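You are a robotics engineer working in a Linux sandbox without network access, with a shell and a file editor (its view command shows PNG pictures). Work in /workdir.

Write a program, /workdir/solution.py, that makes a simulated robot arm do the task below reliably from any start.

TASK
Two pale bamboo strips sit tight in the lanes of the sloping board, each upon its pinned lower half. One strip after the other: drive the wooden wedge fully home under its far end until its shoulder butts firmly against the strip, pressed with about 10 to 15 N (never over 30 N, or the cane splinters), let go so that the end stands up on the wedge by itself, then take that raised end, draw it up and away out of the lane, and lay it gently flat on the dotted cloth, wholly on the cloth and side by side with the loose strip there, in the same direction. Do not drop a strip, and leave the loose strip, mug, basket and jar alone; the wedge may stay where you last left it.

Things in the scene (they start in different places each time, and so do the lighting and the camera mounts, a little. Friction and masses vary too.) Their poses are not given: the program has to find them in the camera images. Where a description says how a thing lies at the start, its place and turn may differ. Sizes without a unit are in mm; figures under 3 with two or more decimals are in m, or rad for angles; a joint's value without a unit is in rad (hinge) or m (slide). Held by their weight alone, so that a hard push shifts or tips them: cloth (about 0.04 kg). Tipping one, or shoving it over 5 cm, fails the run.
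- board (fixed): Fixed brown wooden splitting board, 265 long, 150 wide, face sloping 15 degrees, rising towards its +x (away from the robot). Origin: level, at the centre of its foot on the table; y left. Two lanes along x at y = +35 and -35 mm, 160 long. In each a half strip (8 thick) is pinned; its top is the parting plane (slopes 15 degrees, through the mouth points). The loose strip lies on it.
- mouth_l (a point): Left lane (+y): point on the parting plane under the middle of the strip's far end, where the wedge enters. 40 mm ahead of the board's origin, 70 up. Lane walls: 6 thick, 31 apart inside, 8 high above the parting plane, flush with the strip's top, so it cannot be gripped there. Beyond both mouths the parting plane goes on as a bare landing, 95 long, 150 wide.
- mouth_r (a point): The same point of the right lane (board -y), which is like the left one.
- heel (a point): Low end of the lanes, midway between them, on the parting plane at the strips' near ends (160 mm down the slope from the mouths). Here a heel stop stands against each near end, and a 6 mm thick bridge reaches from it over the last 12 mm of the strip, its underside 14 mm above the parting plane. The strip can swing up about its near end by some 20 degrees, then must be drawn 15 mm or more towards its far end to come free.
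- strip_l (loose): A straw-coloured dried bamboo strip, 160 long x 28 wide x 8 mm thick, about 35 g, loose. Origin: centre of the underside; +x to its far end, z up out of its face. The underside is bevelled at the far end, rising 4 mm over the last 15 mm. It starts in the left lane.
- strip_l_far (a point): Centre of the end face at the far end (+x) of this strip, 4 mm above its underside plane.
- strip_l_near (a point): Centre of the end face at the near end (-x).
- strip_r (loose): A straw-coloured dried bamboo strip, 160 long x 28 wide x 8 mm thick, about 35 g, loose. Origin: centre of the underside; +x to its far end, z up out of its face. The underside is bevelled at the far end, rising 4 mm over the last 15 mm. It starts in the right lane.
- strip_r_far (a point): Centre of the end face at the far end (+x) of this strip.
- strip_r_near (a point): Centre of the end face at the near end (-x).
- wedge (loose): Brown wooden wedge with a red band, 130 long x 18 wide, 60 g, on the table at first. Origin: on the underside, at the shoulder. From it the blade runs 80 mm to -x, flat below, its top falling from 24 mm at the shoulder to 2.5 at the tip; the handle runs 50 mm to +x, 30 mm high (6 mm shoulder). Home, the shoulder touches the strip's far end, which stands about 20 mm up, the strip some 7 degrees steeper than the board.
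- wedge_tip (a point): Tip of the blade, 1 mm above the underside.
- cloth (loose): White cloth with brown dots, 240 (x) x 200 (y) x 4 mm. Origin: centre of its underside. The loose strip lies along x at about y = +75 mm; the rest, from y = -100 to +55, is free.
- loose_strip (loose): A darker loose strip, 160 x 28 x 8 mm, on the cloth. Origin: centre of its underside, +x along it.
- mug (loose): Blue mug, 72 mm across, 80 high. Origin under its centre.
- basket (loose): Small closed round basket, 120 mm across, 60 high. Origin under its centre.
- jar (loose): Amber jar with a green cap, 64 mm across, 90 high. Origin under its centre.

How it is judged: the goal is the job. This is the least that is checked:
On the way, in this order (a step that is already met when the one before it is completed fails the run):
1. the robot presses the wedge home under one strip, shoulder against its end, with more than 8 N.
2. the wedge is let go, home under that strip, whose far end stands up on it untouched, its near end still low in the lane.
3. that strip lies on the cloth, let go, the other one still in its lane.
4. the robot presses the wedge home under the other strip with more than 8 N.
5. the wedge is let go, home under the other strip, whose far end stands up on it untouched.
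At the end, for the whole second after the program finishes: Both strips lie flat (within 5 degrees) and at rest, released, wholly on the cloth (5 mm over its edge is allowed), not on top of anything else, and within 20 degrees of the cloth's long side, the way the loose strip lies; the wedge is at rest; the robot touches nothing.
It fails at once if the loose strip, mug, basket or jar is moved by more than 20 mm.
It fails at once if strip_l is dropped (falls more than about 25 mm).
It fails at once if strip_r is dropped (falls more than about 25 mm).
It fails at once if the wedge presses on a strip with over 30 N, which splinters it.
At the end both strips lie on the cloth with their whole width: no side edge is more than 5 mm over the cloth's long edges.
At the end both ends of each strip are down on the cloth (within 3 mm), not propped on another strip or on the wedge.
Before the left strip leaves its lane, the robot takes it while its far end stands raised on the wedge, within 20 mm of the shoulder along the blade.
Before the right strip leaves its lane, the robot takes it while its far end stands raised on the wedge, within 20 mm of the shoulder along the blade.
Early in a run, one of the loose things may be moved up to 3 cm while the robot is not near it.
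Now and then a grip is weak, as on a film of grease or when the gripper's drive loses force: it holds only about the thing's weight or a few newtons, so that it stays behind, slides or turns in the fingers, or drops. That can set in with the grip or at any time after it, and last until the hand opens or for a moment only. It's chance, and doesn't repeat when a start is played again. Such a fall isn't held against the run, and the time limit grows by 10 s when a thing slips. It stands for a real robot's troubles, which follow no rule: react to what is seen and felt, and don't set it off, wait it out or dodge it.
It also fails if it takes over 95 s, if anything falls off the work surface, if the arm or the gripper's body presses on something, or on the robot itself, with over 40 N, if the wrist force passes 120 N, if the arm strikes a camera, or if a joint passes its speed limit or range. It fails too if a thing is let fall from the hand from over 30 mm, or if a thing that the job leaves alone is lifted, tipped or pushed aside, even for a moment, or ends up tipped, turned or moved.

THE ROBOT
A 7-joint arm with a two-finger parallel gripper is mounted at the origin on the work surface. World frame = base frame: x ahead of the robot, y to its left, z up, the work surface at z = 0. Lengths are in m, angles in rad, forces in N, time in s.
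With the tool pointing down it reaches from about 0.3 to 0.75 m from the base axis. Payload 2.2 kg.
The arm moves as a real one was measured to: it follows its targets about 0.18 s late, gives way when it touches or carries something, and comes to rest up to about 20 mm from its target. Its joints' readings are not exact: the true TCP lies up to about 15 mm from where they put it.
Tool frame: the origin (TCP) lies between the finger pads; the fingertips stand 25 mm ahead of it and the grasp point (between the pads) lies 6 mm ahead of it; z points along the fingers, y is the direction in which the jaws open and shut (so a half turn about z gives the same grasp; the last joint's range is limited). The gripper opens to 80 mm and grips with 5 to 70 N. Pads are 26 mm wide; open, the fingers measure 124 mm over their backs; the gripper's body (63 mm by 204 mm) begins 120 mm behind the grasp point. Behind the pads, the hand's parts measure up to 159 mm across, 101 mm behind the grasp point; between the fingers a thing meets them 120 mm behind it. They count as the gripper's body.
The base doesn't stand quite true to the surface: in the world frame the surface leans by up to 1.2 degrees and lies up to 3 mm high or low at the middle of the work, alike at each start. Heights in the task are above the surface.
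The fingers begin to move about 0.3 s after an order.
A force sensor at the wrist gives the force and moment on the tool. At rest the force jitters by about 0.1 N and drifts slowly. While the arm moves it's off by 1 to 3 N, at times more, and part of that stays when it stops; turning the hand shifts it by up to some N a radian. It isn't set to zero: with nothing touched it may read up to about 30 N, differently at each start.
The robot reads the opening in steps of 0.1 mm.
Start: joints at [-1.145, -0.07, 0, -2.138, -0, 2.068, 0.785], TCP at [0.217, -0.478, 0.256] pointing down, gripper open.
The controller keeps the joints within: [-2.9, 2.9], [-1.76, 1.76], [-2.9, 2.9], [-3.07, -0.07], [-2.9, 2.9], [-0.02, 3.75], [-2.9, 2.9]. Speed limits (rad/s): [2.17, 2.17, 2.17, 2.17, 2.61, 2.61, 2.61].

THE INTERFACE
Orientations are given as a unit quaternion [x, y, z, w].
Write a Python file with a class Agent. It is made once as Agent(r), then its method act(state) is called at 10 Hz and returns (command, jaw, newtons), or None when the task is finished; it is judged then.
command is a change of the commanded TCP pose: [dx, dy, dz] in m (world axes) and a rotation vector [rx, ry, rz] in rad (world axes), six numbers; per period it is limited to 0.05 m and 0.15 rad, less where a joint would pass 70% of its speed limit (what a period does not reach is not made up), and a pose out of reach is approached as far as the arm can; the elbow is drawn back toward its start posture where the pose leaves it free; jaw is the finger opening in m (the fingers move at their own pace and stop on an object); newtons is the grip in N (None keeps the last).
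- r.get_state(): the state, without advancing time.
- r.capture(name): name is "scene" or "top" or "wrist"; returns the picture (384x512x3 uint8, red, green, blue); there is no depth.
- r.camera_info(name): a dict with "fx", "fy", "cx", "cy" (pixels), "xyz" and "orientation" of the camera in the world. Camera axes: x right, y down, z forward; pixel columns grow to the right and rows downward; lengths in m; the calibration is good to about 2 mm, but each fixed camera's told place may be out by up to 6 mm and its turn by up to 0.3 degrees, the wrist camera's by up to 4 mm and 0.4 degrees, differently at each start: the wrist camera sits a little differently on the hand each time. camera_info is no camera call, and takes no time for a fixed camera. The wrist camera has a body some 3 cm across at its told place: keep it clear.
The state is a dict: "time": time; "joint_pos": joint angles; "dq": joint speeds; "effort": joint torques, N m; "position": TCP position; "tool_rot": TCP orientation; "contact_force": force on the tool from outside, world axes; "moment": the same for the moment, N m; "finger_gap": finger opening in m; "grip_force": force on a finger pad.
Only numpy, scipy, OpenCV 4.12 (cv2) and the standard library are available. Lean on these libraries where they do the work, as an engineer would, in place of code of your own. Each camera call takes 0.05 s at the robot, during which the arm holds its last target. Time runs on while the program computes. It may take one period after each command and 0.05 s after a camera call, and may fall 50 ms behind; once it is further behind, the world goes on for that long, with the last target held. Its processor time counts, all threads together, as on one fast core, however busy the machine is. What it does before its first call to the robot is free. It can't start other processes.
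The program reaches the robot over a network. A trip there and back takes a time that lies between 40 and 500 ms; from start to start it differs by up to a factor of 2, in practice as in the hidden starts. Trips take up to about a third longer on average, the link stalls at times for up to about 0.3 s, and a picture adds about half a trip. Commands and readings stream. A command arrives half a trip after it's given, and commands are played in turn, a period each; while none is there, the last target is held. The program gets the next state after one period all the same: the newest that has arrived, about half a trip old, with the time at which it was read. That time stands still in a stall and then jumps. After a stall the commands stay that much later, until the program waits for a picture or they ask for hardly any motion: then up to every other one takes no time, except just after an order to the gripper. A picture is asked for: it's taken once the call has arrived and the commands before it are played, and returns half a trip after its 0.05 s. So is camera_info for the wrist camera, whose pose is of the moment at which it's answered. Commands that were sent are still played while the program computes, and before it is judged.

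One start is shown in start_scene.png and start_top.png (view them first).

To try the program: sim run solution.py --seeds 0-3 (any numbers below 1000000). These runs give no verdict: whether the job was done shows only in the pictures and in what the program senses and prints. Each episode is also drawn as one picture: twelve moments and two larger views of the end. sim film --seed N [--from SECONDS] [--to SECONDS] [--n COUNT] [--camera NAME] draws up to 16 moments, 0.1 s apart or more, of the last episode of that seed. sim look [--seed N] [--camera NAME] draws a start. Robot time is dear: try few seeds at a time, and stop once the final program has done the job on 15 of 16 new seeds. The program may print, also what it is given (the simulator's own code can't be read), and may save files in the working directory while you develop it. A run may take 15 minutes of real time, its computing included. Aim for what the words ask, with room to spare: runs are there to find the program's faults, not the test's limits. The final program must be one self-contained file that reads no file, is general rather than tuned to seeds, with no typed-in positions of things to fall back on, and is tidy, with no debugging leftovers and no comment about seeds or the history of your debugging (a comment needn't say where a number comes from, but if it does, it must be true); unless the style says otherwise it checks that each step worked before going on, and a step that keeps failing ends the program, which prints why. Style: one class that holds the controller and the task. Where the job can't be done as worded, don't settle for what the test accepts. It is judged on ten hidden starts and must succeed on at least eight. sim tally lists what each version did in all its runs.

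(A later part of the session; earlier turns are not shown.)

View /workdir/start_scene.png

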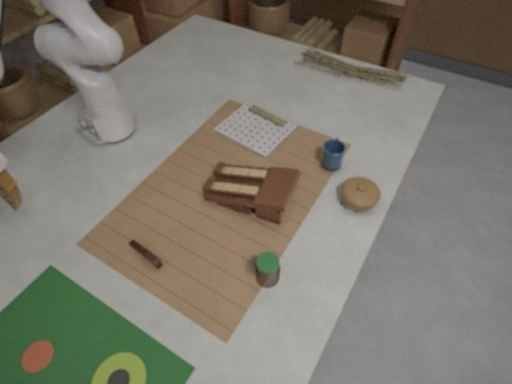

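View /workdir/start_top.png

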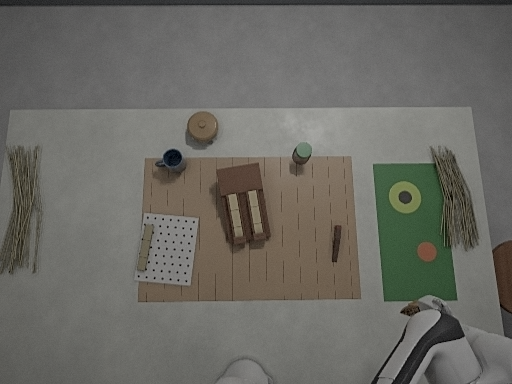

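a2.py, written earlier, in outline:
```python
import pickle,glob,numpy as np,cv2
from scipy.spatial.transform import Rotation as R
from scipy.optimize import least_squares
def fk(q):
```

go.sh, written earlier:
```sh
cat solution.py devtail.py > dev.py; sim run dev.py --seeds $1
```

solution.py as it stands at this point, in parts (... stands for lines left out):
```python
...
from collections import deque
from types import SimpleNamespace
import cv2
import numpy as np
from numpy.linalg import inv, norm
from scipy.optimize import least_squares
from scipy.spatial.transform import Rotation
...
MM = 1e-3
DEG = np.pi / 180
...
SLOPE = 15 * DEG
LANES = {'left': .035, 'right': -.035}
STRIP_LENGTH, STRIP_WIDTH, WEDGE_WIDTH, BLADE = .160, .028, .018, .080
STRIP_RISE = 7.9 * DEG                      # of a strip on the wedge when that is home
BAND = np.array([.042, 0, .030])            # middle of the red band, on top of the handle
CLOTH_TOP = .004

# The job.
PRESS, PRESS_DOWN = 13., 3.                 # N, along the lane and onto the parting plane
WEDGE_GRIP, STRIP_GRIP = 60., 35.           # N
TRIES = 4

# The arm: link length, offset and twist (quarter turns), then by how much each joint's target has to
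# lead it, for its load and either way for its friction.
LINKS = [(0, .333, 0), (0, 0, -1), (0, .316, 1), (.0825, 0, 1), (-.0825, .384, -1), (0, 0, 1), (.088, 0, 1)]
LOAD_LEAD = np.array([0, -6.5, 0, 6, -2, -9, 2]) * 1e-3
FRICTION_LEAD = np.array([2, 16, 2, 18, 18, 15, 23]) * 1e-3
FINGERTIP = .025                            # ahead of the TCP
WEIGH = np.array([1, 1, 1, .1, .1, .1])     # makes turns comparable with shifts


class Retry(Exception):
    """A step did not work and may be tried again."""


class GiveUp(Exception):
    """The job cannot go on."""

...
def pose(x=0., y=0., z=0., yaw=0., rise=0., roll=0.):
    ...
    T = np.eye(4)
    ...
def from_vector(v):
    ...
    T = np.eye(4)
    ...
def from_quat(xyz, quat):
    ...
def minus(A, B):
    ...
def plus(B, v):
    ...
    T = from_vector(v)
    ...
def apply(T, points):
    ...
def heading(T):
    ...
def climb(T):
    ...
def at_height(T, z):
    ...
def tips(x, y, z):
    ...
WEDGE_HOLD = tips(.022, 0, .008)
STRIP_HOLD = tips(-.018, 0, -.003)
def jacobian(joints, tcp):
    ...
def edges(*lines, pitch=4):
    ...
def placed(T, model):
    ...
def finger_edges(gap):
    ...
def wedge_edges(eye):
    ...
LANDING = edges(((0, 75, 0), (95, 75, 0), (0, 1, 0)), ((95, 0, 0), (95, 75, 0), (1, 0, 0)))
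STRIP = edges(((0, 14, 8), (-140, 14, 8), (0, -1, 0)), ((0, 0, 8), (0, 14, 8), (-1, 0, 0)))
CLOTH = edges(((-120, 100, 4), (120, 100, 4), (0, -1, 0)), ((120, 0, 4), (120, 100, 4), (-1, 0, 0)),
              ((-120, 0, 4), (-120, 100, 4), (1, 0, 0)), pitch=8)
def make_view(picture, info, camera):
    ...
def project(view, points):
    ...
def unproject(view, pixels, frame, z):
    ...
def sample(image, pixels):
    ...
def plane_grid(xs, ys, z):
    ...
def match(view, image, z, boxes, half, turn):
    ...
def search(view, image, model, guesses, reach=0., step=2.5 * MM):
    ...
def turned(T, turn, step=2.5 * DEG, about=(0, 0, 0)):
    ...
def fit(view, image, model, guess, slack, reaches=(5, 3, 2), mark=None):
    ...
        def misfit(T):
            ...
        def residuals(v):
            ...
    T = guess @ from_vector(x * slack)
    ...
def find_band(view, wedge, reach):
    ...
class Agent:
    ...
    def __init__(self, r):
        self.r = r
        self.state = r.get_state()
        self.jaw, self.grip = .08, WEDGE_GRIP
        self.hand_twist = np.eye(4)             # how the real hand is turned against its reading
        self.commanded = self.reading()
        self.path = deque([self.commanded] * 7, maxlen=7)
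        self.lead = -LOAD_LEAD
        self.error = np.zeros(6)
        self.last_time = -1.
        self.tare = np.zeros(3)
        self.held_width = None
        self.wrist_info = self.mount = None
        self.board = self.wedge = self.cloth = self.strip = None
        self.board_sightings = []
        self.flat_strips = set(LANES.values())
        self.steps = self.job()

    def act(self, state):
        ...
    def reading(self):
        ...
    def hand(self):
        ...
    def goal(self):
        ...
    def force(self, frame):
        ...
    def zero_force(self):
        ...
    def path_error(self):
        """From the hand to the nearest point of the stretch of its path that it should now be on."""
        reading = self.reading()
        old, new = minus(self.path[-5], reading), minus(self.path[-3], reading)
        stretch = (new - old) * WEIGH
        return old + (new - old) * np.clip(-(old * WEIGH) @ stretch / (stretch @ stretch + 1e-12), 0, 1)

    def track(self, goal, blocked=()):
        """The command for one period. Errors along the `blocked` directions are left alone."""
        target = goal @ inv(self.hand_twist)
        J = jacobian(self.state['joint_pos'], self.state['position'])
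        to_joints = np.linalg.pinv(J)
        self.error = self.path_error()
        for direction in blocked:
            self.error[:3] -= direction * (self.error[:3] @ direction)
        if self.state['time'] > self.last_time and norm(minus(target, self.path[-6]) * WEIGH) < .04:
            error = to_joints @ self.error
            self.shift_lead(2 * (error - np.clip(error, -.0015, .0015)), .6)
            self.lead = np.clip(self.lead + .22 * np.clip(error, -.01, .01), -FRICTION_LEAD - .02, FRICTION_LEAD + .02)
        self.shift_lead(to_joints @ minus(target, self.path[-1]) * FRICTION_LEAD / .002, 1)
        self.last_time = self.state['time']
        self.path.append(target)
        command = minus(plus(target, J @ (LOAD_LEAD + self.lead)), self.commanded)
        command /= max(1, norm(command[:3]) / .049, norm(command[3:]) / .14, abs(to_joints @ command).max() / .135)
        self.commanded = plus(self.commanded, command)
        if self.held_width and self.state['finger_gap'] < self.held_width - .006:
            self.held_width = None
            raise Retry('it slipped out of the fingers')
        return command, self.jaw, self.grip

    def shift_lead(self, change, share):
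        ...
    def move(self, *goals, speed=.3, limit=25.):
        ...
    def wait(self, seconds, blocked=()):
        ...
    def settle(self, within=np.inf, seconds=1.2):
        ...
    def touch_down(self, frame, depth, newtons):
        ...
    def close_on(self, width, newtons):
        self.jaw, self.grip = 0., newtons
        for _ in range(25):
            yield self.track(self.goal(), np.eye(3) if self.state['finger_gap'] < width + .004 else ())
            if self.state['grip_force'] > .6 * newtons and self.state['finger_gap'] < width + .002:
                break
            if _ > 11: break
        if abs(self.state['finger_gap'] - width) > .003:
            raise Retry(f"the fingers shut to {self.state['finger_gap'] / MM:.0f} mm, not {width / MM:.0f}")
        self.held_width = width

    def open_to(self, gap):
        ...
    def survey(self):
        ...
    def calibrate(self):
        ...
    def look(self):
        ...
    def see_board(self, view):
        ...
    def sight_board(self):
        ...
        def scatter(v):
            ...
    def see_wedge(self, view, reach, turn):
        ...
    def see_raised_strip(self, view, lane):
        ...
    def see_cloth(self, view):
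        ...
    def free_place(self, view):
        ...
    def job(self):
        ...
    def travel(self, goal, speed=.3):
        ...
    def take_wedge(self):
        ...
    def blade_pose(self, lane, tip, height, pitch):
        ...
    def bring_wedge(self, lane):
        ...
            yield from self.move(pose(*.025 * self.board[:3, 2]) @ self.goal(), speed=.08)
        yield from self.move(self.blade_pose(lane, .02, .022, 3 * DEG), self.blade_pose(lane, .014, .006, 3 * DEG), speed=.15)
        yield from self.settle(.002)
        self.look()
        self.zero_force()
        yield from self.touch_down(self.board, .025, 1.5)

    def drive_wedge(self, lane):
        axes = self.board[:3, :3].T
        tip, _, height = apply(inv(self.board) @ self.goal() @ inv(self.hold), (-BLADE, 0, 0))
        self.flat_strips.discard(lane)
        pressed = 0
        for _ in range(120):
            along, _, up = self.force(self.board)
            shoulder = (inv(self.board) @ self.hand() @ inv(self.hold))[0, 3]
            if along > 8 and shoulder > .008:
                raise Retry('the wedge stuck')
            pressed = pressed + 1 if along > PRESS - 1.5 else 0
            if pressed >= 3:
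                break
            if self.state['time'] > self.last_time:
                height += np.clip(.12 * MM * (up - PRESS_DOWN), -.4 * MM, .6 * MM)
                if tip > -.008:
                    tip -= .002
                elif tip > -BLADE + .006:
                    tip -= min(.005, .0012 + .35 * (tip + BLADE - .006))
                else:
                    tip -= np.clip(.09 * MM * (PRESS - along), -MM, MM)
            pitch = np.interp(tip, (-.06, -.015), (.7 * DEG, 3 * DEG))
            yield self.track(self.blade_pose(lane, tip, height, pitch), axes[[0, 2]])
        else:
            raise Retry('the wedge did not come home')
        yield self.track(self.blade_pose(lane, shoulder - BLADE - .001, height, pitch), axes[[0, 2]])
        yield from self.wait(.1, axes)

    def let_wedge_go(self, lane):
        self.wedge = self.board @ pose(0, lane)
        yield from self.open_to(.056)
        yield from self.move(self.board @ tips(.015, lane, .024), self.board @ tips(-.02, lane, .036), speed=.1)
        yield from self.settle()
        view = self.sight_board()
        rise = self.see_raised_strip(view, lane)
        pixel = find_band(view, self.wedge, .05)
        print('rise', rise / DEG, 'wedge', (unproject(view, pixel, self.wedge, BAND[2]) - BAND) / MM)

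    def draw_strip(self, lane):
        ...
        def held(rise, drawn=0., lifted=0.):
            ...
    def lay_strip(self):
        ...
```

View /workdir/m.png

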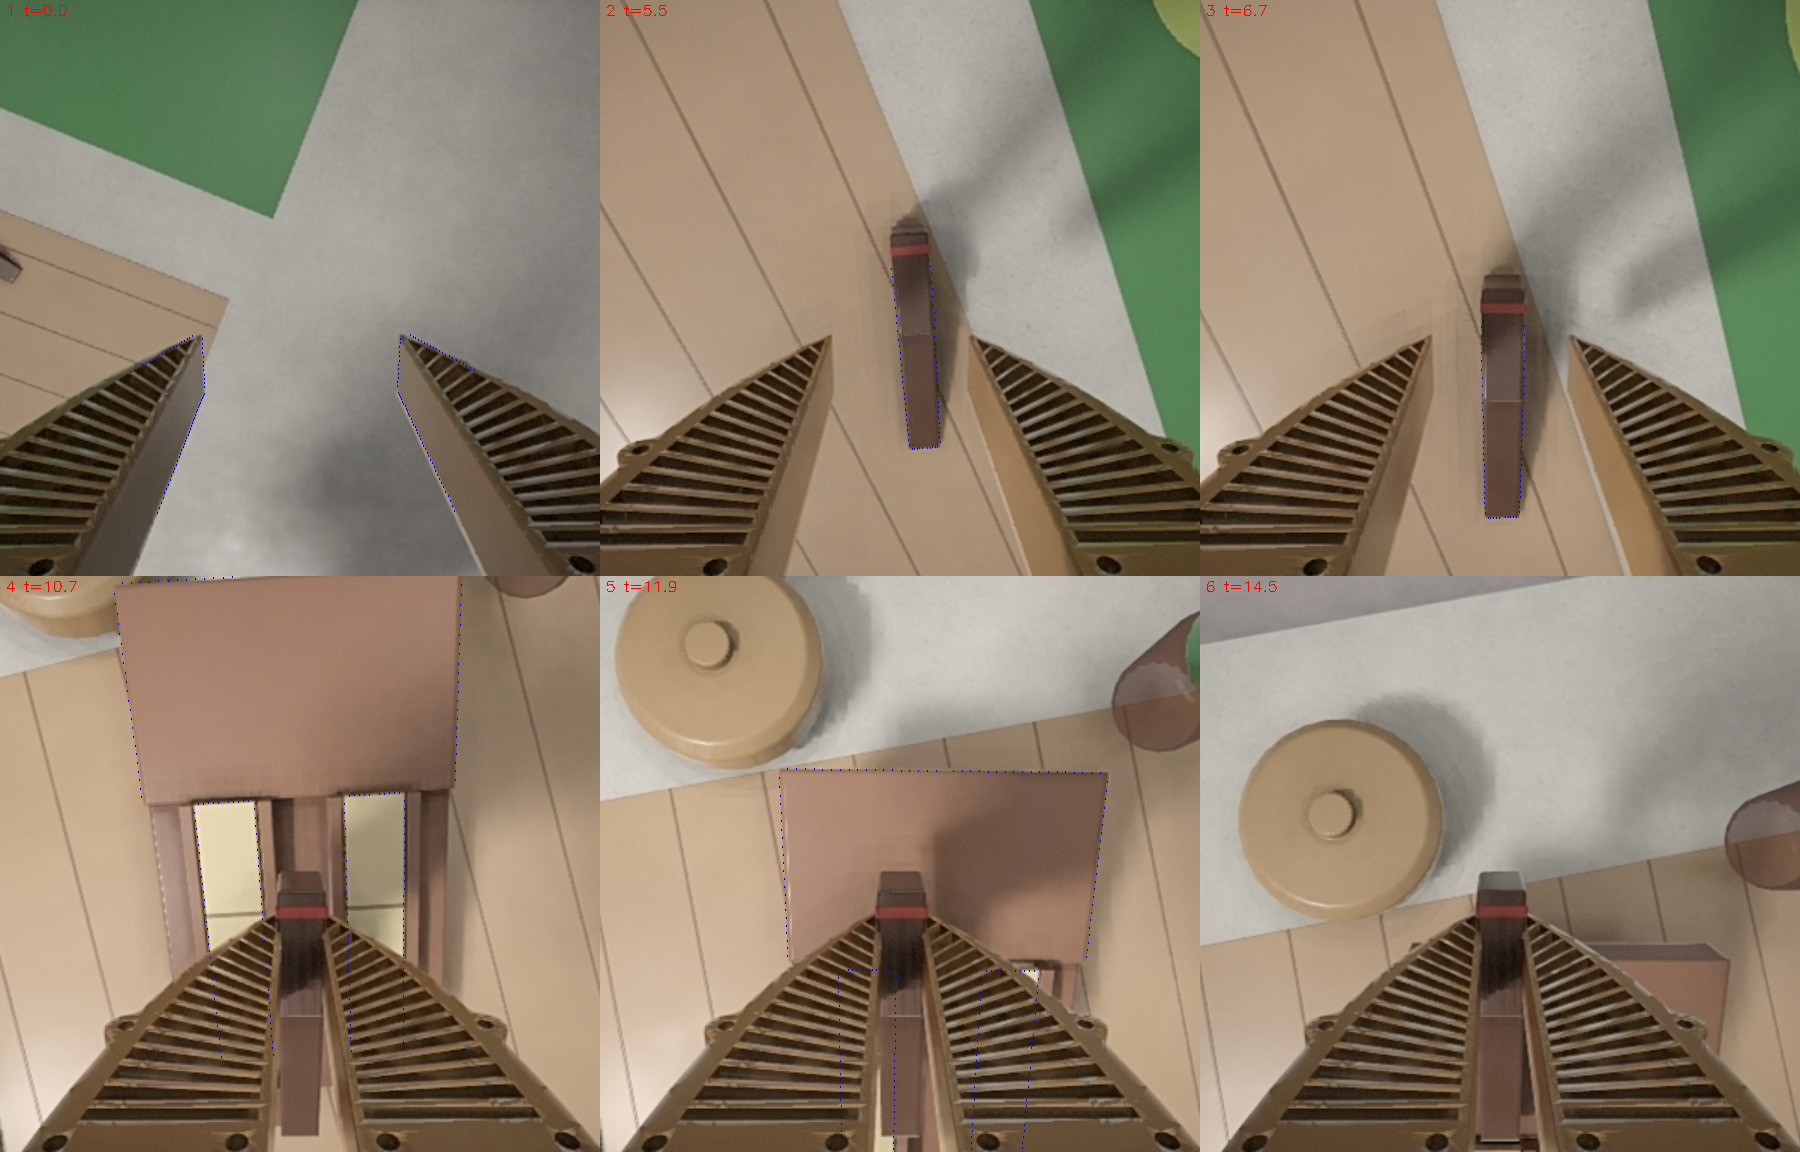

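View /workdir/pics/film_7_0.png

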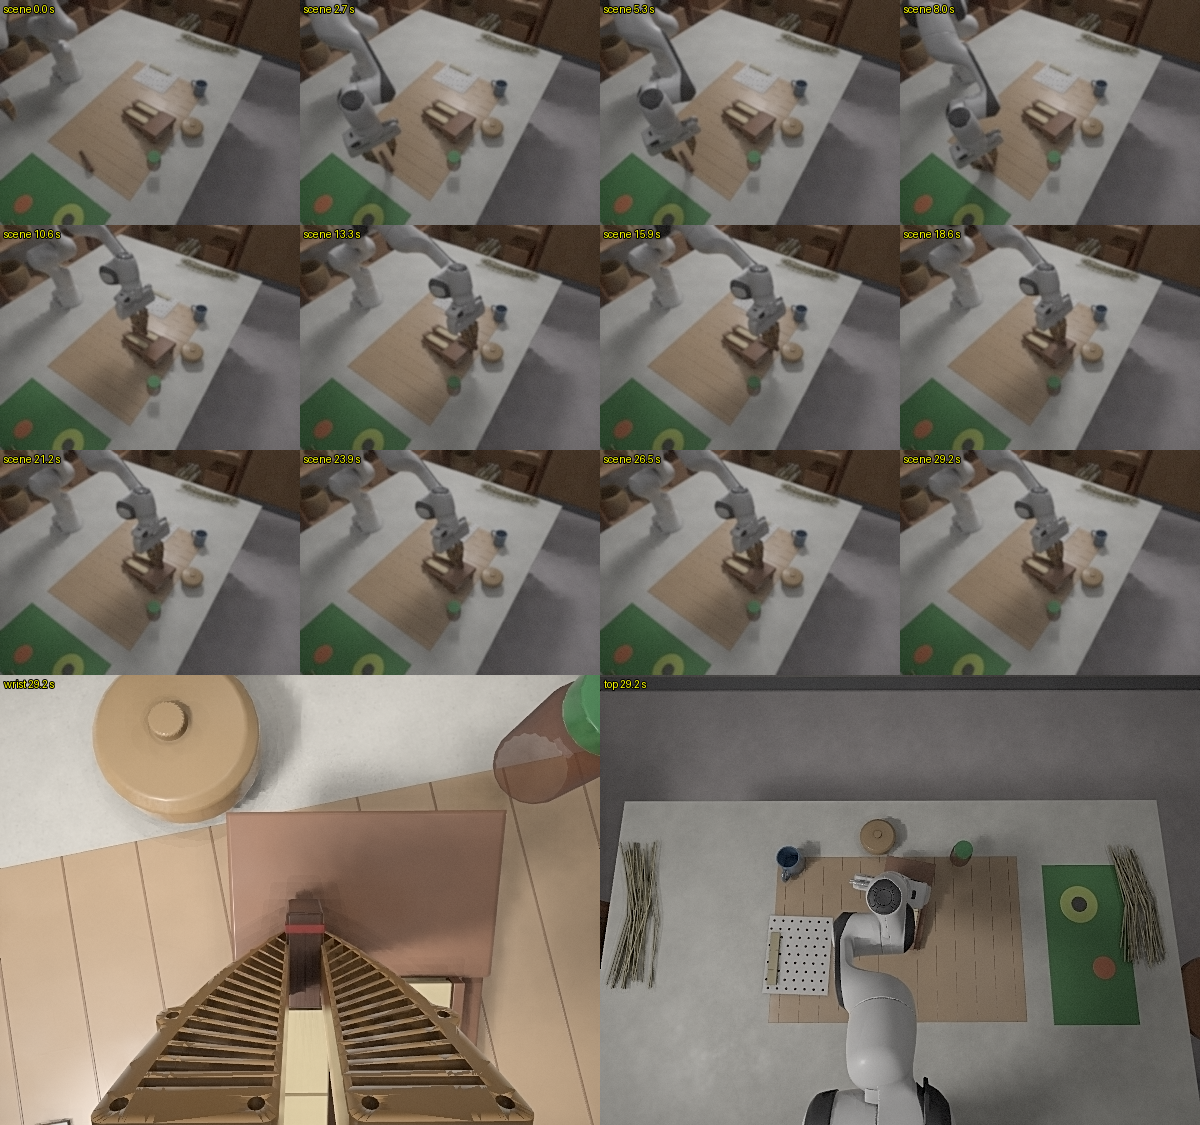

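```bash
cd /workdir; cat > b1.py <<'E'
import pickle,glob
from solution import *
from a2 import fk,jac
np.set_printoptions(precision=1,suppress=True,linewidth=200)
L=[pickle.load(open(f,'rb'))[0] for f in sorted(glob.glob('d/p1_*'))]
st=L[0][0][0];OFF=inv(fk(st['joint_pos'])[0])@from_quat(st['position'],st['tool_rot'])
def ik(q,T):
    for it in range(3):
        A=fk(q)[0]@OFF;q=q+np.linalg.pinv(jac(q,A[:3,3]))@minus(T,A)
    return q
S=[]
for log in L: S.append(([l[0] for l in log],np.array([ik(l[0]['joint_pos'],from_quat(l[1],l[2])) for l in log]),268))
log=pickle.load(open('d/r_884306.pkl','rb'))['log']
S.append(([l['st'] for l in log],np.array([ik(l['st']['joint_pos'],plus(l['goal']@inv(l['tw']),jac(l['st']['joint_pos'],l['st']['position'])@(LOAD_LEAD+l['lead']))) for l in log]),122))
pickle.dump((S,OFF),open('d/id.pkl','wb'))
for (s,C,_),(a,b) in zip((S[0],S[2]),((284,303),(200,275))):
    print('K',[(round((s[b]['effort'][j]-s[a]['effort'][j])/((C[b-3,j]-s[b]['joint_pos'][j])-(C[a-3,j]-s[a]['joint_pos'][j])))) for j in range(7)])
s,C,_=S[1]
for a,b in((133,154),(175,196),(217,238)): print('K',[(round((s[b]['effort'][j]-s[a]['effort'][j])/((C[b-3,j]-s[b]['joint_pos'][j])-(C[a-3,j]-s[a]['joint_pos'][j])))) for j in range(7)],s[b]['effort']-s[a]['effort'])
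for j in (1,3,4,5,6):
    def f(p,each=False):
        R=[]
        for s,C,n in S:
            t=np.array([x['time'] for x in s[:n]]);Q=np.array([x['joint_pos'][j] for x in s[:n]]);c=C[:n,j]
            tc=np.r_[t[1:]-.1,t[-1]];tt=np.arange(0,t[-1],.01)
            tk=np.maximum.accumulate(np.c_[tc,tc+.085].ravel());u=np.interp(tt-p[4],tk,np.c_[np.r_[Q[0],c[:-1]],c].ravel())-p[3]
            x=Q[0];v=0;o=[];d,w2,tau=p[0],p[1]**2,p[2]
            for ui in u.tolist():
                v+=.01*w2*(ui-x);k=.01*w2*d;v=(v-max(-k,min(k,v)))/(1+.01*w2*tau);x+=.01*v;o.append(x)
            R.append(np.interp(t,tt,o)-Q)
        return R if each else np.concatenate(R)
    r=least_squares(f,[.015,12,.1,0,.15],loss='soft_l1',f_scale=.003,x_scale=[.01,10,.1,.01,.1],bounds=([0,3,0,-.1,0],[.1,60,1,.1,.5]));print(j,r.x*[1e3,1,1e3,1e3,1e3],[round(np.mean(abs(x))*1e3,1) for x in f(r.x,1)])
E
python3 b1.py
```

```text
K [-181, 119, 98, -108, -29, 2, -98]
Traceback (most recent call last):
  File "/workdir/b1.py", line 17, in <module>
    print('K',[(round((s[b]['effort'][j]-s[a]['effort'][j])/((C[b-3,j]-s[b]['joint_pos'][j])-(C[a-3,j]-s[a]['joint_pos'][j])))) for j in range(7)])
                       ~^^^
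IndexError: list index out of range
```

```bash
cd /workdir; sed -i 's/(200,275)/(190,-1)/' b1.py; cat >> b1.py <<'E'
s,C,_=S[2]
for i in range(150,len(s),12):
    J=jac(s[i]['joint_pos'],s[i]['position']);F=s[i]['contact_force']-log[i]['tare']
    print(-J[:3].T@F,(C[i-3]-s[i]['joint_pos'])*1e3,log[i]['lead']*1e3)
E
python3 b1.py
```

```text
K [-181, 119, 98, -108, -29, 2, -98]
K [-51, -516, 80, 168, 40, 76, 16]
K [15, 50, -347, 42, 35, 17, 1] [-0.  -2.  -0.2 -2.   0.3  0.3 -0. ]
K [106, 33, -15, 53, 24, 46, 15] [-1.3  0.  -0.1  0.1  0.4  0.1 -0.6]
K [102, 95, -1, -138, 31, 25, 18] [ 0.   2.2  0.  -0.6 -0.1  0.9  0.1]
1 [ 19.1   8.7 197.   -7.  148.3] [np.float64(3.8), np.float64(2.7), np.float64(7.7)]
3 [ 22.    8.9 196.7   5.6 150.8] [np.float64(7.1), np.float64(5.2), np.float64(7.4)]
4 [ 25.8   6.2 186.7  -7.4   0. ] [np.float64(1.5), np.float64(3.5), np.float64(8.4)]
5 [ 15.9  19.4  99.9 -12.9 208.3] [np.float64(4.1), np.float64(3.5), np.float64(7.3)]
6 [ 26.3  58.8  78.3   6.1 201.7] [np.float64(6.1), np.float64(5.0), np.float64(5.7)]
[ 0.2 -0.4  0.2  0.5  0.   0.2  0. ] [ -7.1 -35.9   7.7 -42.8  -1.7  17.2  -2.2] [-10.3 -16.   12.3 -18.  -18.   15.   -2.2]
[-0.2  1.1 -0.2 -1.  -0.  -0.4 -0. ] [ -3.5 -35.4   8.7 -51.9   7.5  15.6  21.3] [ -9.5 -16.   14.7 -18.  -11.7  15.   23. ]
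[ 0.1  2.1  0.1 -1.7  0.  -0.6 -0. ] [ 16.8 -24.1 -14.1 -37.1 -19.5  11.8  32.6] [  3.5 -16.   -2.6 -18.  -19.8   4.2  26.1]
[-0.   2.6  0.  -2.2  0.  -0.8 -0. ] [ 16.4 -23.3 -15.7 -37.1 -19.5  11.3  32. ] [  3.5 -16.   -3.8 -18.  -18.9   3.   27.1]
[ 0.2  2.9  0.2 -3.3  0.  -1.5 -0. ] [ 16.7 -28.5 -15.7 -44.2 -19.8   1.9  30.7] [  2.  -15.5  -3.1 -12.5 -18.    1.3  23. ]
[ 0.5  5.9  0.6 -6.3  0.1 -2.7 -0. ] [  4.9 -23.7   0.9 -55.2  -1.5  -5.6   5.3] [ -3.5  -0.    4.5  -4.6   9.5  -7.3 -11.3]
[ 1.6  5.7  1.8 -6.6  0.1 -2.8 -0. ] [  6.5 -28.1   3.1 -62.1  -1.6  -9.5   4.2] [ -7.7   5.1  11.4   1.1  10.1  -7.4 -12.4]
[ 1.8  5.9  2.  -7.1  0.1 -3.1 -0. ] [  7.7 -30.6   5.2 -65.2  -0.3 -14.2   4.3] [-11.7   7.1  17.7   4.3  10.6  -8.4 -13.2]
[ 2.1  6.1  2.4 -7.4  0.1 -3.2 -0. ] [  7.2 -32.3   6.6 -67.7   1.6 -18.5   3.8] [-17.1   7.9  21.9   6.2  11.1  -9.2 -13.7]
[ 1.8  6.   2.  -7.5  0.1 -3.3 -0. ] [  3.5 -33.4   4.5 -70.2   3.5 -20.6   3.6] [-21.9  10.   22.    7.8  13.2  -9.  -14.8]
```

```bash
cd /workdir; cat > b2.py <<'E'
import pickle
from solution import *
from a2 import fk,jac,DH
np.set_printoptions(precision=2,suppress=True,linewidth=200)
S,OFF=pickle.load(open('d/id.pkl','rb'))
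def grav(q):
    T=np.eye(4);Ts=[]
    for (a,d,al),t in zip(DH,q):
        T=T@from_vector([a,0,0,al*np.pi/2,0,0])@from_vector([0,0,d,0,0,t]);Ts.append(T)
    return np.array([[np.cross(Ts[j][:3,2],Ts[k][:3,c])[2]*(k>=j) for k in range(7) for c in range(3)] for j in range(7)])
for lag in (2,3):
  A=[];b=[];E=[];V=[]
  for s,C,_ in S:
    for i in range(6,len(s)-1):
        x=s[i]
        if abs(x['dq']).max()>.06 or abs(C[i-1]-C[i-4]).max()>.02: continue
        q=x['joint_pos'];J=jac(q,x['position']);e=C[i-lag]-q;w=J@e
        A.append(np.c_[np.diag(e),J[:3].T@w[:3],J[3:].T@w[3:],grav(q),np.eye(7)]);b.append(x['effort']);V.append(x['dq']*(norm(x['contact_force']-s[0]['contact_force'])<2.5))
  A=np.array(A);b=np.array(b);V=np.array(V);p=np.linalg.lstsq(A.reshape(-1,A.shape[2]),b.ravel())[0];print(lag,p[:9],(A@p-b).std(0))
  tau=A[...,:9]@p[:9]
  for j in range(7):print(j,[(m.sum(),tau[m,j].mean().round(2),tau[m,j].std().round(2)) for m in(V[:,j]>.009,V[:,j]<-.009)],np.percentile(tau[abs(V).max(1)>0,j],[2,98]))
E
python3 b2.py | sed 's/np\.[a-z0-9]*//g'
```

```text
2 [ 29.12  45.36 -13.5   14.8   40.9   23.82  15.74 292.55   0.55] [0.43 0.29 0.4  0.25 0.22 0.31 0.1 ]
0 [((154), (-0.02), (0.37)), ((0), (nan), (nan))] [-0.85  0.59]
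1 [((86), (0.2), (0.38)), ((36), (-2.32), (0.76))] [-2.73  0.67]
2 [((0), (nan), (nan)), ((146), (-0.18), (0.26))] [-0.68  0.47]
3 [((93), (1.81), (0.37)), ((39), (-0.65), (0.58))] [-0.67  2.18]
4 [((22), (0.39), (0.14)), ((1), (-0.78), (0.0))] [-1.07  0.84]
5 [((13), (0.54), (0.57)), ((25), (-0.68), (0.21))] [-0.8   0.83]
6 [((22), (0.51), (0.09)), ((8), (-0.34), (0.08))] [-0.5   0.58]
3 [ 22.35  47.25 -12.56  14.53  39.92  24.86  16.67 305.57  -1.76] [0.45 0.2  0.39 0.21 0.23 0.31 0.11]
0 [((154), (-0.1), (0.35)), ((0), (nan), (nan))] [-0.78  0.42]
1 [((86), (-0.01), (0.35)), ((36), (-2.24), (0.68))] [-2.62  0.35]
2 [((0), (nan), (nan)), ((146), (-0.16), (0.26))] [-0.62  0.35]
3 [((93), (1.82), (0.28)), ((39), (-0.49), (0.55))] [-0.48  2.3 ]
4 [((22), (0.33), (0.13)), ((1), (-0.77), (0.0))] [-1.09  0.8 ]
5 [((13), (0.53), (0.55)), ((25), (-0.69), (0.21))] [-0.8   0.85]
6 [((22), (0.48), (0.09)), ((8), (-0.3), (0.1))] [-0.51  0.57]
/workdir/b2.py:21: RuntimeWarning: Mean of empty slice.
  for j in range(7):print(j,[(m.sum(),tau[m,j].mean().round(2),tau[m,j].std().round(2)) for m in(V[:,j]>.009,V[:,j]<-.009)],np.percentile(tau[abs(V).max(1)>0,j],[2,98]))
numpy/_core/_methods.py:144: RuntimeWarning: invalid value encountered in scalar divide
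  ret = ret.dtype.type(ret / rcount)
numpy/_core/_methods.py:222: RuntimeWarning: Degrees of freedom <= 0 for slice
  ret = _var(a, axis=axis, dtype=dtype, out=out, ddof=ddof,
numpy/_core/_methods.py:180: RuntimeWarning: invalid value encountered in divide
  arrmean = um.true_divide(arrmean, div, out=arrmean,
numpy/_core/_methods.py:214: RuntimeWarning: invalid value encountered in scalar divide
  ret = ret.dtype.type(ret / rcount)
```

```bash
cd /workdir; cat > b3.py <<'E'
import pickle,warnings;warnings.simplefilter('ignore')
from solution import *
from a2 import fk,jac,DH
np.set_printoptions(precision=2,suppress=True,linewidth=200)
S,OFF=pickle.load(open('d/id.pkl','rb'))
A=[];b=[]
for s,C,_ in S:
  for i in range(6,len(s)-7):
    if abs(s[i+5]['joint_pos']-s[i]['joint_pos']).max()>.002 or abs(s[i+5]['time']-s[i-4]['time']-.9)>.03 or abs(C[i+4]-C[i-4]).max()>.04: continue
    J=jac(s[i]['joint_pos'],s[i]['position']);e=(C[i+3]+C[i+2]-C[i-2]-C[i-3])/2-(s[i+5]['joint_pos']-s[i]['joint_pos']);w=J@e
    A.append(np.c_[np.diag(e),J[:3].T@w[:3],J[3:].T@w[3:]]);b.append(s[i+5]['effort']-s[i]['effort'])
A=np.array(A);b=np.array(b);p=least_squares(lambda p:(A@p-b).ravel(),np.ones(9),loss='soft_l1',f_scale=.05).x;print(len(b),p,(A@p-b).std(0),b.std(0))
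for p in (p,np.array([40,30,50,25,35,25,10,400,15.])):
  T=[];V=[]
  for s,C,n in S:
    for i in range(6,n):
        x=s[i]
        if abs(x['dq']).max()>.06 or abs(C[i-1]-C[i-4]).max()>.02: continue
        q=x['joint_pos'];J=jac(q,x['position']);e=C[i-3]-q;w=J@e
        T.append(np.c_[np.diag(e),J[:3].T@w[:3],J[3:].T@w[3:]]@p);V.append(x['dq'])
  T=np.array(T);V=np.array(V)
  for j in range(7):print(j,*[np.array([m.sum(),np.median(T[m,j]),T[m,j].std()]) for m in(V[:,j]>.009,V[:,j]<-.009)],np.percentile(T[:,j],[2,98]))
E
python3 b3.py
```

```text
42 [ 70.01  51.44  19.81 -12.94  39.14  18.33   7.83 311.87  13.7 ] [0.03 0.2  0.06 0.07 0.04 0.03 0.05] [0.06 0.77 0.21 0.26 0.05 0.05 0.13]
0 [136.    -0.3    0.52] [ 0. nan nan] [-1.45  0.67]
1 [47.    0.15  0.28] [30.   -2.46  0.16] [-2.6  0.3]
2 [ 0. nan nan] [133.    -0.24   0.36] [-0.69  0.55]
3 [51.    0.83  0.3 ] [34.   -0.15  0.38] [-0.32  1.3 ]
4 [13.    0.37  0.05] [ 0. nan nan] [-1.11  0.91]
5 [3.   0.59 0.09] [22.   -0.77  0.13] [-0.79  0.77]
6 [18.    0.48  0.01] [ 6.   -0.45  0.04] [-0.41  0.48]
0 [136.    -0.27   0.39] [ 0. nan nan] [-1.07  0.39]
1 [47.   -0.41  0.3 ] [30.   -2.16  0.18] [-2.33  0.04]
2 [ 0. nan nan] [133.    -0.22   0.58] [-0.96  0.98]
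3 [51.    2.43  0.28] [34.   -0.58  0.39] [-0.8   2.65]
4 [13.    0.38  0.07] [ 0. nan nan] [-1.02  0.83]
5 [3.   0.75 0.11] [22.   -1.01  0.16] [-1.02  0.96]
6 [18.    0.57  0.01] [ 6.   -0.52  0.05] [-0.48  0.57]
```

```bash
cd /workdir; cat > b4.py <<'E'
import pickle,warnings;warnings.simplefilter('ignore')
from solution import *
from a2 import fk,jac,DH
np.set_printoptions(precision=2,suppress=True,linewidth=200)
S,OFF=pickle.load(open('d/id.pkl','rb'))
KQ=np.diag([40,30,50,25,35,25,10.]);DQ=np.diag([4,6,5,5,3,2,1.])
def mats(q):
    T,Z,O=fk(q);p=(T@OFF)[:3,3];J=np.vstack([np.cross(Z,p-O).T,Z.T]);M=np.zeros((7,7))
    for m,c,k in((3.2,O[2],3),(3.6,O[3],4),(1.2,(O[3]+O[4])/2,5),(1.7,O[5],6),(2,O[6]+.13*Z[6],7)):
        Jv=np.cross(Z,c-O).T*(np.arange(7)<k);Jw=Z.T*(np.arange(7)<k);M+=m*Jv.T@Jv+.01*Jw.T@Jw
    return M,J[:3].T@J[:3],J[3:].T@J[3:]
def stepper(p,m,dt=.02):
    M=m[0]*p[0]+np.eye(7)*.1;K=KQ*p[1]+m[1]*400*p[2]+m[2]*15*p[3];D=DQ*p[4]+(m[1]*37+m[2]*2)*p[5];A=M/dt+D+K*dt*.5
    fr=abs(p[7:14]).tolist();ld=p[14:21];Ad=np.diag(A).tolist();Md=M/dt
    def f(q,v,u):
        r=Md@v+K@(u-q)-ld-A@v;v=v.copy()
        for _ in range(4):
            for j in range(7):
                t=r[j]+Ad[j]*v[j];n=(t-max(-fr[j],min(fr[j],t)))/Ad[j]
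                if n!=v[j]: r-=A[j]*(n-v[j]);v[j]=n
        return q+v*dt,v
    return f
def res(p):
    R=[]
    for (s,C,n),MS in zip(S,MM_):
        t=np.array([x['time'] for x in s[:n]]);Q=np.array([x['joint_pos'] for x in s[:n]]);c=C[:n]
        tc=np.r_[t[1:]-.1,t[-1]];tt=np.arange(0,t[-1],.02);tk=np.maximum.accumulate(np.c_[tc,tc+.085].ravel())
        ck=np.stack([np.vstack([Q[0],c[:-1]]),c],1).reshape(-1,7);U=np.array([np.interp(tt-p[6],tk,x) for x in ck.T]).T
        q=Q[0];v=np.zeros(7);o=[];last=-1
        for u,i in zip(U,np.searchsorted(t,tt)):
            if i!=last:f=stepper(p,MS[i]);last=i
            q,v=f(q,v,u);o.append(q)
        E=np.array([np.interp(t,tt,x) for x in np.array(o).T]).T-Q
        R.append(np.einsum('nij,nj->ni',JJ[len(R)],E)*WEIGH*[1,1,1,2,2,2])
    return R
def r1(p):return np.r_[np.vstack(res(p)).ravel(),(p-p0)*.005]
if __name__=='__main__':
    MM_=[[mats(x['joint_pos']) for x in s[:n]] for s,C,n in S];JJ=[np.array([jac(x['joint_pos'],x['position']) for x in s[:n]]) for s,C,n in S]
    p0=np.r_[1,1,1,1,1,1,.2,.5,1,.5,1.5,.75,.9,.55,0,-1.2,0,.9,-.2,-.1,0]
    from multiprocessing import Pool
    with Pool(4) as P:
        def jf(p):
            o=P.map(r1,[p]+[p+.01*e for e in np.eye(21)]);return (np.array(o[1:])-o[0]).T/.01
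        print([abs(x).mean(0)*1e3 for x in res(p0)])
        r=least_squares(r1,p0,jf,loss='soft_l1',f_scale=.002,max_nfev=15)
    print(r.x,[abs(x).mean(0)*1e3 for x in res(r.x)]);np.save('d/p.npy',r.x)
E
time OMP_NUM_THREADS=1 python3 b4.py
```

```text
[array([1.51, 2.  , 1.26, 0.82, 1.23, 0.82]), array([1.08, 1.11, 1.08, 0.61, 1.31, 0.66]), array([1.49, 1.68, 1.84, 0.78, 1.43, 0.65])]
[ 1.08  1.67  0.79  0.77  1.55  0.76  0.18  0.61  1.12  0.42  1.43  1.46  1.12  0.64 -0.12 -1.17 -0.39  0.87 -0.12 -0.16  0.01] [array([0.95, 0.99, 0.88, 0.46, 0.31, 0.55]), array([1.09, 0.84, 0.79, 0.3 , 0.34, 0.53]), array([1.42, 1.75, 1.7 , 0.42, 0.61, 0.81])]

real	0m16.025s
user	0m47.896s
sys	0m0.225s
```

```bash
cd /workdir; python3 - <<'E'
s=open('solution.py').read()
a=s.index("# The arm: link");b=s.index("FINGERTIP =")
s=s[:a]+'''# The arm: link length, offset and twist (quarter turns); its stiffness at the joints and at the tool;
# the torque that each joint needs for its load, and either way for its friction.
LINKS = [(0, .333, 0), (0, 0, -1), (0, .316, 1), (.0825, 0, 1), (-.0825, .384, -1), (0, 0, 1), (.088, 0, 1)]
JOINT_STIFFNESS = np.diag([67., 50, 83, 42, 58, 42, 17])
TOOL_STIFFNESS = np.diag([316., 316, 316, 11.5, 11.5, 11.5])
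LOAD = np.array([-.1, -1.17, -.3, .87, -.12, -.16, 0])
FRICTION = np.array([.5, 1., .35, 1.3, 1.25, 1., .57])
'''+s[b:]
a=s.index("    def track(");b=s.index("    def move(")
s=s[:a]+'''    def track(self, goal, blocked=(), push=(0, 0, 0)):
        """The command for one period: the goal, led by what load, friction and a wanted push would cost.

        What error remains is integrated, except along the `blocked` directions."""
        target = goal @ inv(self.hand_twist)
        J = jacobian(self.state['joint_pos'], self.state['position'])
        to_joints = np.linalg.pinv(J)
        stiffness = JOINT_STIFFNESS + J.T @ TOOL_STIFFNESS @ J
        elbow_drift = .1 * (np.eye(7) - to_joints @ J) @ self.state['dq']
        elbow_drift -= np.clip(elbow_drift, -.0005, .0005)
        self.sliding = np.clip(self.sliding + (to_joints @ minus(target, self.path[-1]) + elbow_drift) / PW, -1, 1)
        if norm(minus(target, self.path[0]) * WEIGH) > PG:
            self.trim *= .7
        elif self.state['time'] > self.last_time:
            error = self.path_error()
            for direction in blocked:
                error[:3] -= direction * (error[:3] @ direction)
            error /= max(1, norm(error * WEIGH) / PC)
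            self.trim = np.clip(self.trim + PK * stiffness @ to_joints @ error, -2.5, 2.5)
        self.last_time = self.state['time']
        self.path.append(target)
        torque = LOAD + FRICTION * self.sliding + self.trim + J[:3].T @ push
        command = minus(plus(target, J @ np.linalg.solve(stiffness, torque)), self.commanded)
        command /= max(1, norm(command[:3]) / .049, norm(command[3:]) / .14, abs(to_joints @ command).max() / .135)
        self.commanded = plus(self.commanded, command)
        if self.held_width and self.state['finger_gap'] < self.held_width - .007:
            self.held_width = None
            raise Retry('it slipped out of the fingers')
        return command, self.jaw, self.grip

'''+s[b:]
s=s.replace("        self.lead = -LOAD_LEAD\n        self.error = np.zeros(6)\n","        self.sliding = np.zeros(7)              # which way each joint was last asked to turn\n        self.trim = np.zeros(7)                 # integral term, as joint torques\n")
s=s.replace("class Retry(","PW,PG,PC,PK=.002,.04,.004,.2\nclass Retry(")
open('solution.py','w').write(s)
E
sed -i 's/lead=s.lead/lead=s.trim.copy(),cmd=s.commanded/' devtail.py
cat > b5.py <<'E'
from b4 import *
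import solution as so
Q0=np.array([-1.145,-.07,0,-2.138,0,2.068,.785])
def run(a):
    par,seed=a;so.PW,so.PG,so.PC,so.PK=par
    rng=np.random.default_rng(seed);p=np.load('d/p.npy') if seed%2 else np.r_[1,1,1,1,1,1,.2,.5,1,.5,1.5,.75,.9,.55,0,-1.2,0,.9,-.2,-.1,0]
    p[7:14]*=rng.uniform(.85,1.15,7);n=rng.integers(8,14)
    q=Q0.copy();qc=q.copy();v=np.zeros(7);buf=[q]*n;t=0
    def st():
        T=fk(q)[0]@OFF;return dict(time=t,joint_pos=q,dq=v+rng.normal(0,.002,7),position=T[:3,3],tool_rot=Rotation.from_matrix(T[:3,:3]).as_quat(),contact_force=np.zeros(3))
    A=Agent(SimpleNamespace(get_state=st));out=[]
    W=pose(.5,-.35,0,rng.uniform(-.4,.4));B=pose(.63,rng.uniform(-.15,0),.07,rng.uniform(-.2,.2),SLOPE)
    def job():
        for G,sp in((W@tips(.012,0,.07),.3),(W@pose(y=.01,yaw=.05)@tips(.022,0,.04),.3),(W@tips(.022,.008,.008),.06),(B@tips(-.05,0,.055),.3),(B@tips(.03,.02,.04),.3),(B@tips(.115,.035,.02),.15),(B@tips(.02,.035,.008),.04),(B@tips(-.02,.035,.036),.1),(B@tips(-.02,.035,.016),.05)):
            yield from A.move(G,speed=sp);t0=t;yield from A.settle(.002,2);e=norm(minus(A.hand(),G)*WEIGH)*1e3;t1=t-t0
            yield from A.wait(.5);out.append((t1,e,norm(minus(A.hand(),G)*WEIGH)*1e3))
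    A.steps=job()
    while (c:=A.act(st())) is not None:
        T=plus(fk(qc)[0]@OFF,c[0]);q1=qc
        for it in range(3):
            X=fk(q1)[0]@OFF;J=jac(q1,X[:3,3]);P=np.linalg.pinv(J);q1=q1+P@minus(T,X)+(it==0)*.03*(np.eye(7)-P@J)@((Q0-q1)*[0,0,2,0,0,0,0])
        for k in range(1,6):buf.append(qc+(q1-qc)*k/5)
        qc=q1;f=stepper(p,mats(q))
        for k in range(5):q,v=f(q,v,buf.pop(0))
        t+=.1
    return out
from multiprocessing import Pool
with Pool(4) as P:
    for par in [(.002,.04,.004,.2),(.002,.04,.004,.12),(.002,.04,.003,.3),(.002,.02,.003,.3),(.002,.01,.003,.3),(.005,.04,.003,.3),(.002,.02,.002,.45),(.005,.02,.002,.45),(.002,.02,.0015,.7)]:
        o=np.array(P.map(run,[(par,s) for s in range(12)]));print(par,o.mean((0,1)),o.max((0,1)),o[...,0].mean(0))
E
time OMP_NUM_THREADS=1 python3 b5.py
```

```text
(0.002, 0.04, 0.004, 0.2) [1.15 1.87 1.4 ] [2.4  4.57 3.16] [1.57 1.57 1.37 1.02 1.16 0.92 0.67 0.72 1.33]
(0.002, 0.04, 0.004, 0.12) [1.23 2.1  1.61] [2.4  4.56 3.57] [1.63 1.9  1.05 1.13 1.4  1.12 0.44 0.82 1.62]
(0.002, 0.04, 0.003, 0.3) [1.16 1.73 1.72] [2.4  4.16 3.26] [1.44 1.64 1.46 1.04 1.06 0.85 1.33 0.73 0.86]
(0.002, 0.02, 0.003, 0.3) [0.98 1.79 1.56] [2.4  5.18 3.66] [1.48 0.92 0.5  0.95 1.06 0.97 0.44 0.78 1.73]
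(0.002, 0.01, 0.003, 0.3) [0.92 1.7  1.38] [2.4  2.53 2.86] [1.48 1.13 0.52 0.97 1.06 0.97 0.51 0.85 0.76]
(0.005, 0.04, 0.003, 0.3) [1.11 1.74 1.78] [2.4  2.82 3.4 ] [1.37 1.6  1.24 1.07 1.05 0.83 1.42 0.7  0.71]
(0.002, 0.02, 0.002, 0.45) [1.   1.77 1.87] [2.4  4.56 4.  ] [1.44 0.95 0.68 0.97 1.07 0.94 0.43 0.75 1.74]
(0.005, 0.02, 0.002, 0.45) [1.01 1.83 1.9 ] [2.4  8.48 4.96] [1.46 0.88 0.69 1.02 1.07 0.93 0.43 0.77 1.83]
(0.002, 0.02, 0.0015, 0.7) [1.12 1.84 2.15] [2.4  5.08 4.6 ] [1.39 0.97 1.   0.96 1.06 0.92 1.28 0.75 1.75]

real	0m13.844s
user	0m48.391s
sys	0m0.177s
```

```bash
cd /workdir; python3 - <<'E'
s=open('solution.py').read()
s=s.replace("PW,PG,PC,PK=.002,.04,.004,.2\n","").replace("/ PW","/ .002").replace("/ PC","/ .003").replace("PK *",".27 *")
s=s.replace("""        if norm(minus(target, self.path[0]) * WEIGH) > PG:""","""        free = np.eye(6)
        for direction in blocked:
            free[:3, :3] -= np.outer(direction, direction)
        if norm(free @ minus(target, self.path[0]) * WEIGH) > .01:""")
s=s.replace("""            error = self.path_error()
            for direction in blocked:
                error[:3] -= direction * (error[:3] @ direction)
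""","""            error = free @ self.path_error()
""")
s=s.replace("abs(self.state['finger_gap'] - width) > .003","abs(self.state['finger_gap'] + .001 - width) > .003")
a=s.index("    def drive_wedge(");b=s.index("    def let_wedge_go(")
s=s[:a]+'''    def drive_wedge(self, lane):
        along_and_up = self.board[:3, [0, 2]].T
        tip, _, height = apply(inv(self.board) @ self.goal() @ inv(self.hold), (-BLADE, 0, 0))
        self.flat_strips.discard(lane)
        home = -BLADE - .003
        push, pressed = np.array([1., PRESS_DOWN]), 0
        for _ in range(100):
            along, _, up = self.force(self.board)
            to_go = apply(inv(self.board) @ self.hand() @ inv(self.hold), (-BLADE, 0, 0))[0] - home
            if along > 8 and to_go > .008:
                raise Retry('the wedge stuck')
            if self.state['time'] > self.last_time:
                pressed = pressed + 1 if along > PRESS - 1 else 0
                if pressed >= 3:
                    break
                push[1] = np.clip(push[1] + .15 * (PRESS_DOWN - up), -2, 10)
                if tip > home:
                    tip -= .002 if tip > -.008 else min(.005, .001 + .3 * (tip - home))
                else:
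                    push[0] = min(push[0] + np.clip(.22 * (PRESS - along), -1.5, 1.5), 22)
            pitch = np.interp(tip, (-.06, -.015), (.5 * DEG, 3 * DEG))
            yield self.track(self.blade_pose(lane, tip, height, pitch), along_and_up, -push @ along_and_up)
        else:
            raise Retry('the wedge did not come home')
        self.stay()
        yield from self.wait(.2, np.eye(3))

    def stay(self):
        """Make the place where the hand is its goal."""
        self.path.extend([self.reading()] * len(self.path))
        self.sliding, self.trim = np.zeros(7), np.zeros(7)

'''+s[b:]
open('solution.py','w').write(s)
E
sh go.sh 0-1
```

```text
seed 0: ran (57.03 s, 0.14 s of it while the program computed)
  peaks (forces smoothed over 0.04 s; joint_speed as a share of its limit): {'wrist_N': 12.95, 'joint_speed': 0.43}
  printed:
    rise 7.877378579666842 wedge [-1.6  0.7  0. ]
    laid [81.3 15.9  4.8] -0.2845752755075769 0.6375
    rise 7.329153959870283 wedge [-1.9  0.3  0. ]
    Stopped: the fingers shut to 23 mm, not 28
    d/r_884306.pkl twist [ 0.  -0.8  2.6]
seed 1: ran (51.55 s, 0.13 s of it while the program computed)
  peaks (forces smoothed over 0.04 s; joint_speed as a share of its limit): {'wrist_N': 12.71, 'joint_speed': 0.47}
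  printed:
    rise 7.5977375581055 wedge [-1.8 -1.5  0. ]
    laid [85.  20.   4.8] -0.3303452435046768 0.75
    rise 7.2240433225198055 wedge [-2.1 -2.3  0. ]
    Stopped: the fingers shut to 23 mm, not 28
    d/r_029466.pkl twist [ 0.4 -0.7  2.7]
seed 0 drawn, picture: /workdir/pics/film_9_0.png
seed 1 drawn, picture: /workdir/pics/film_9_1.png
2 run
```

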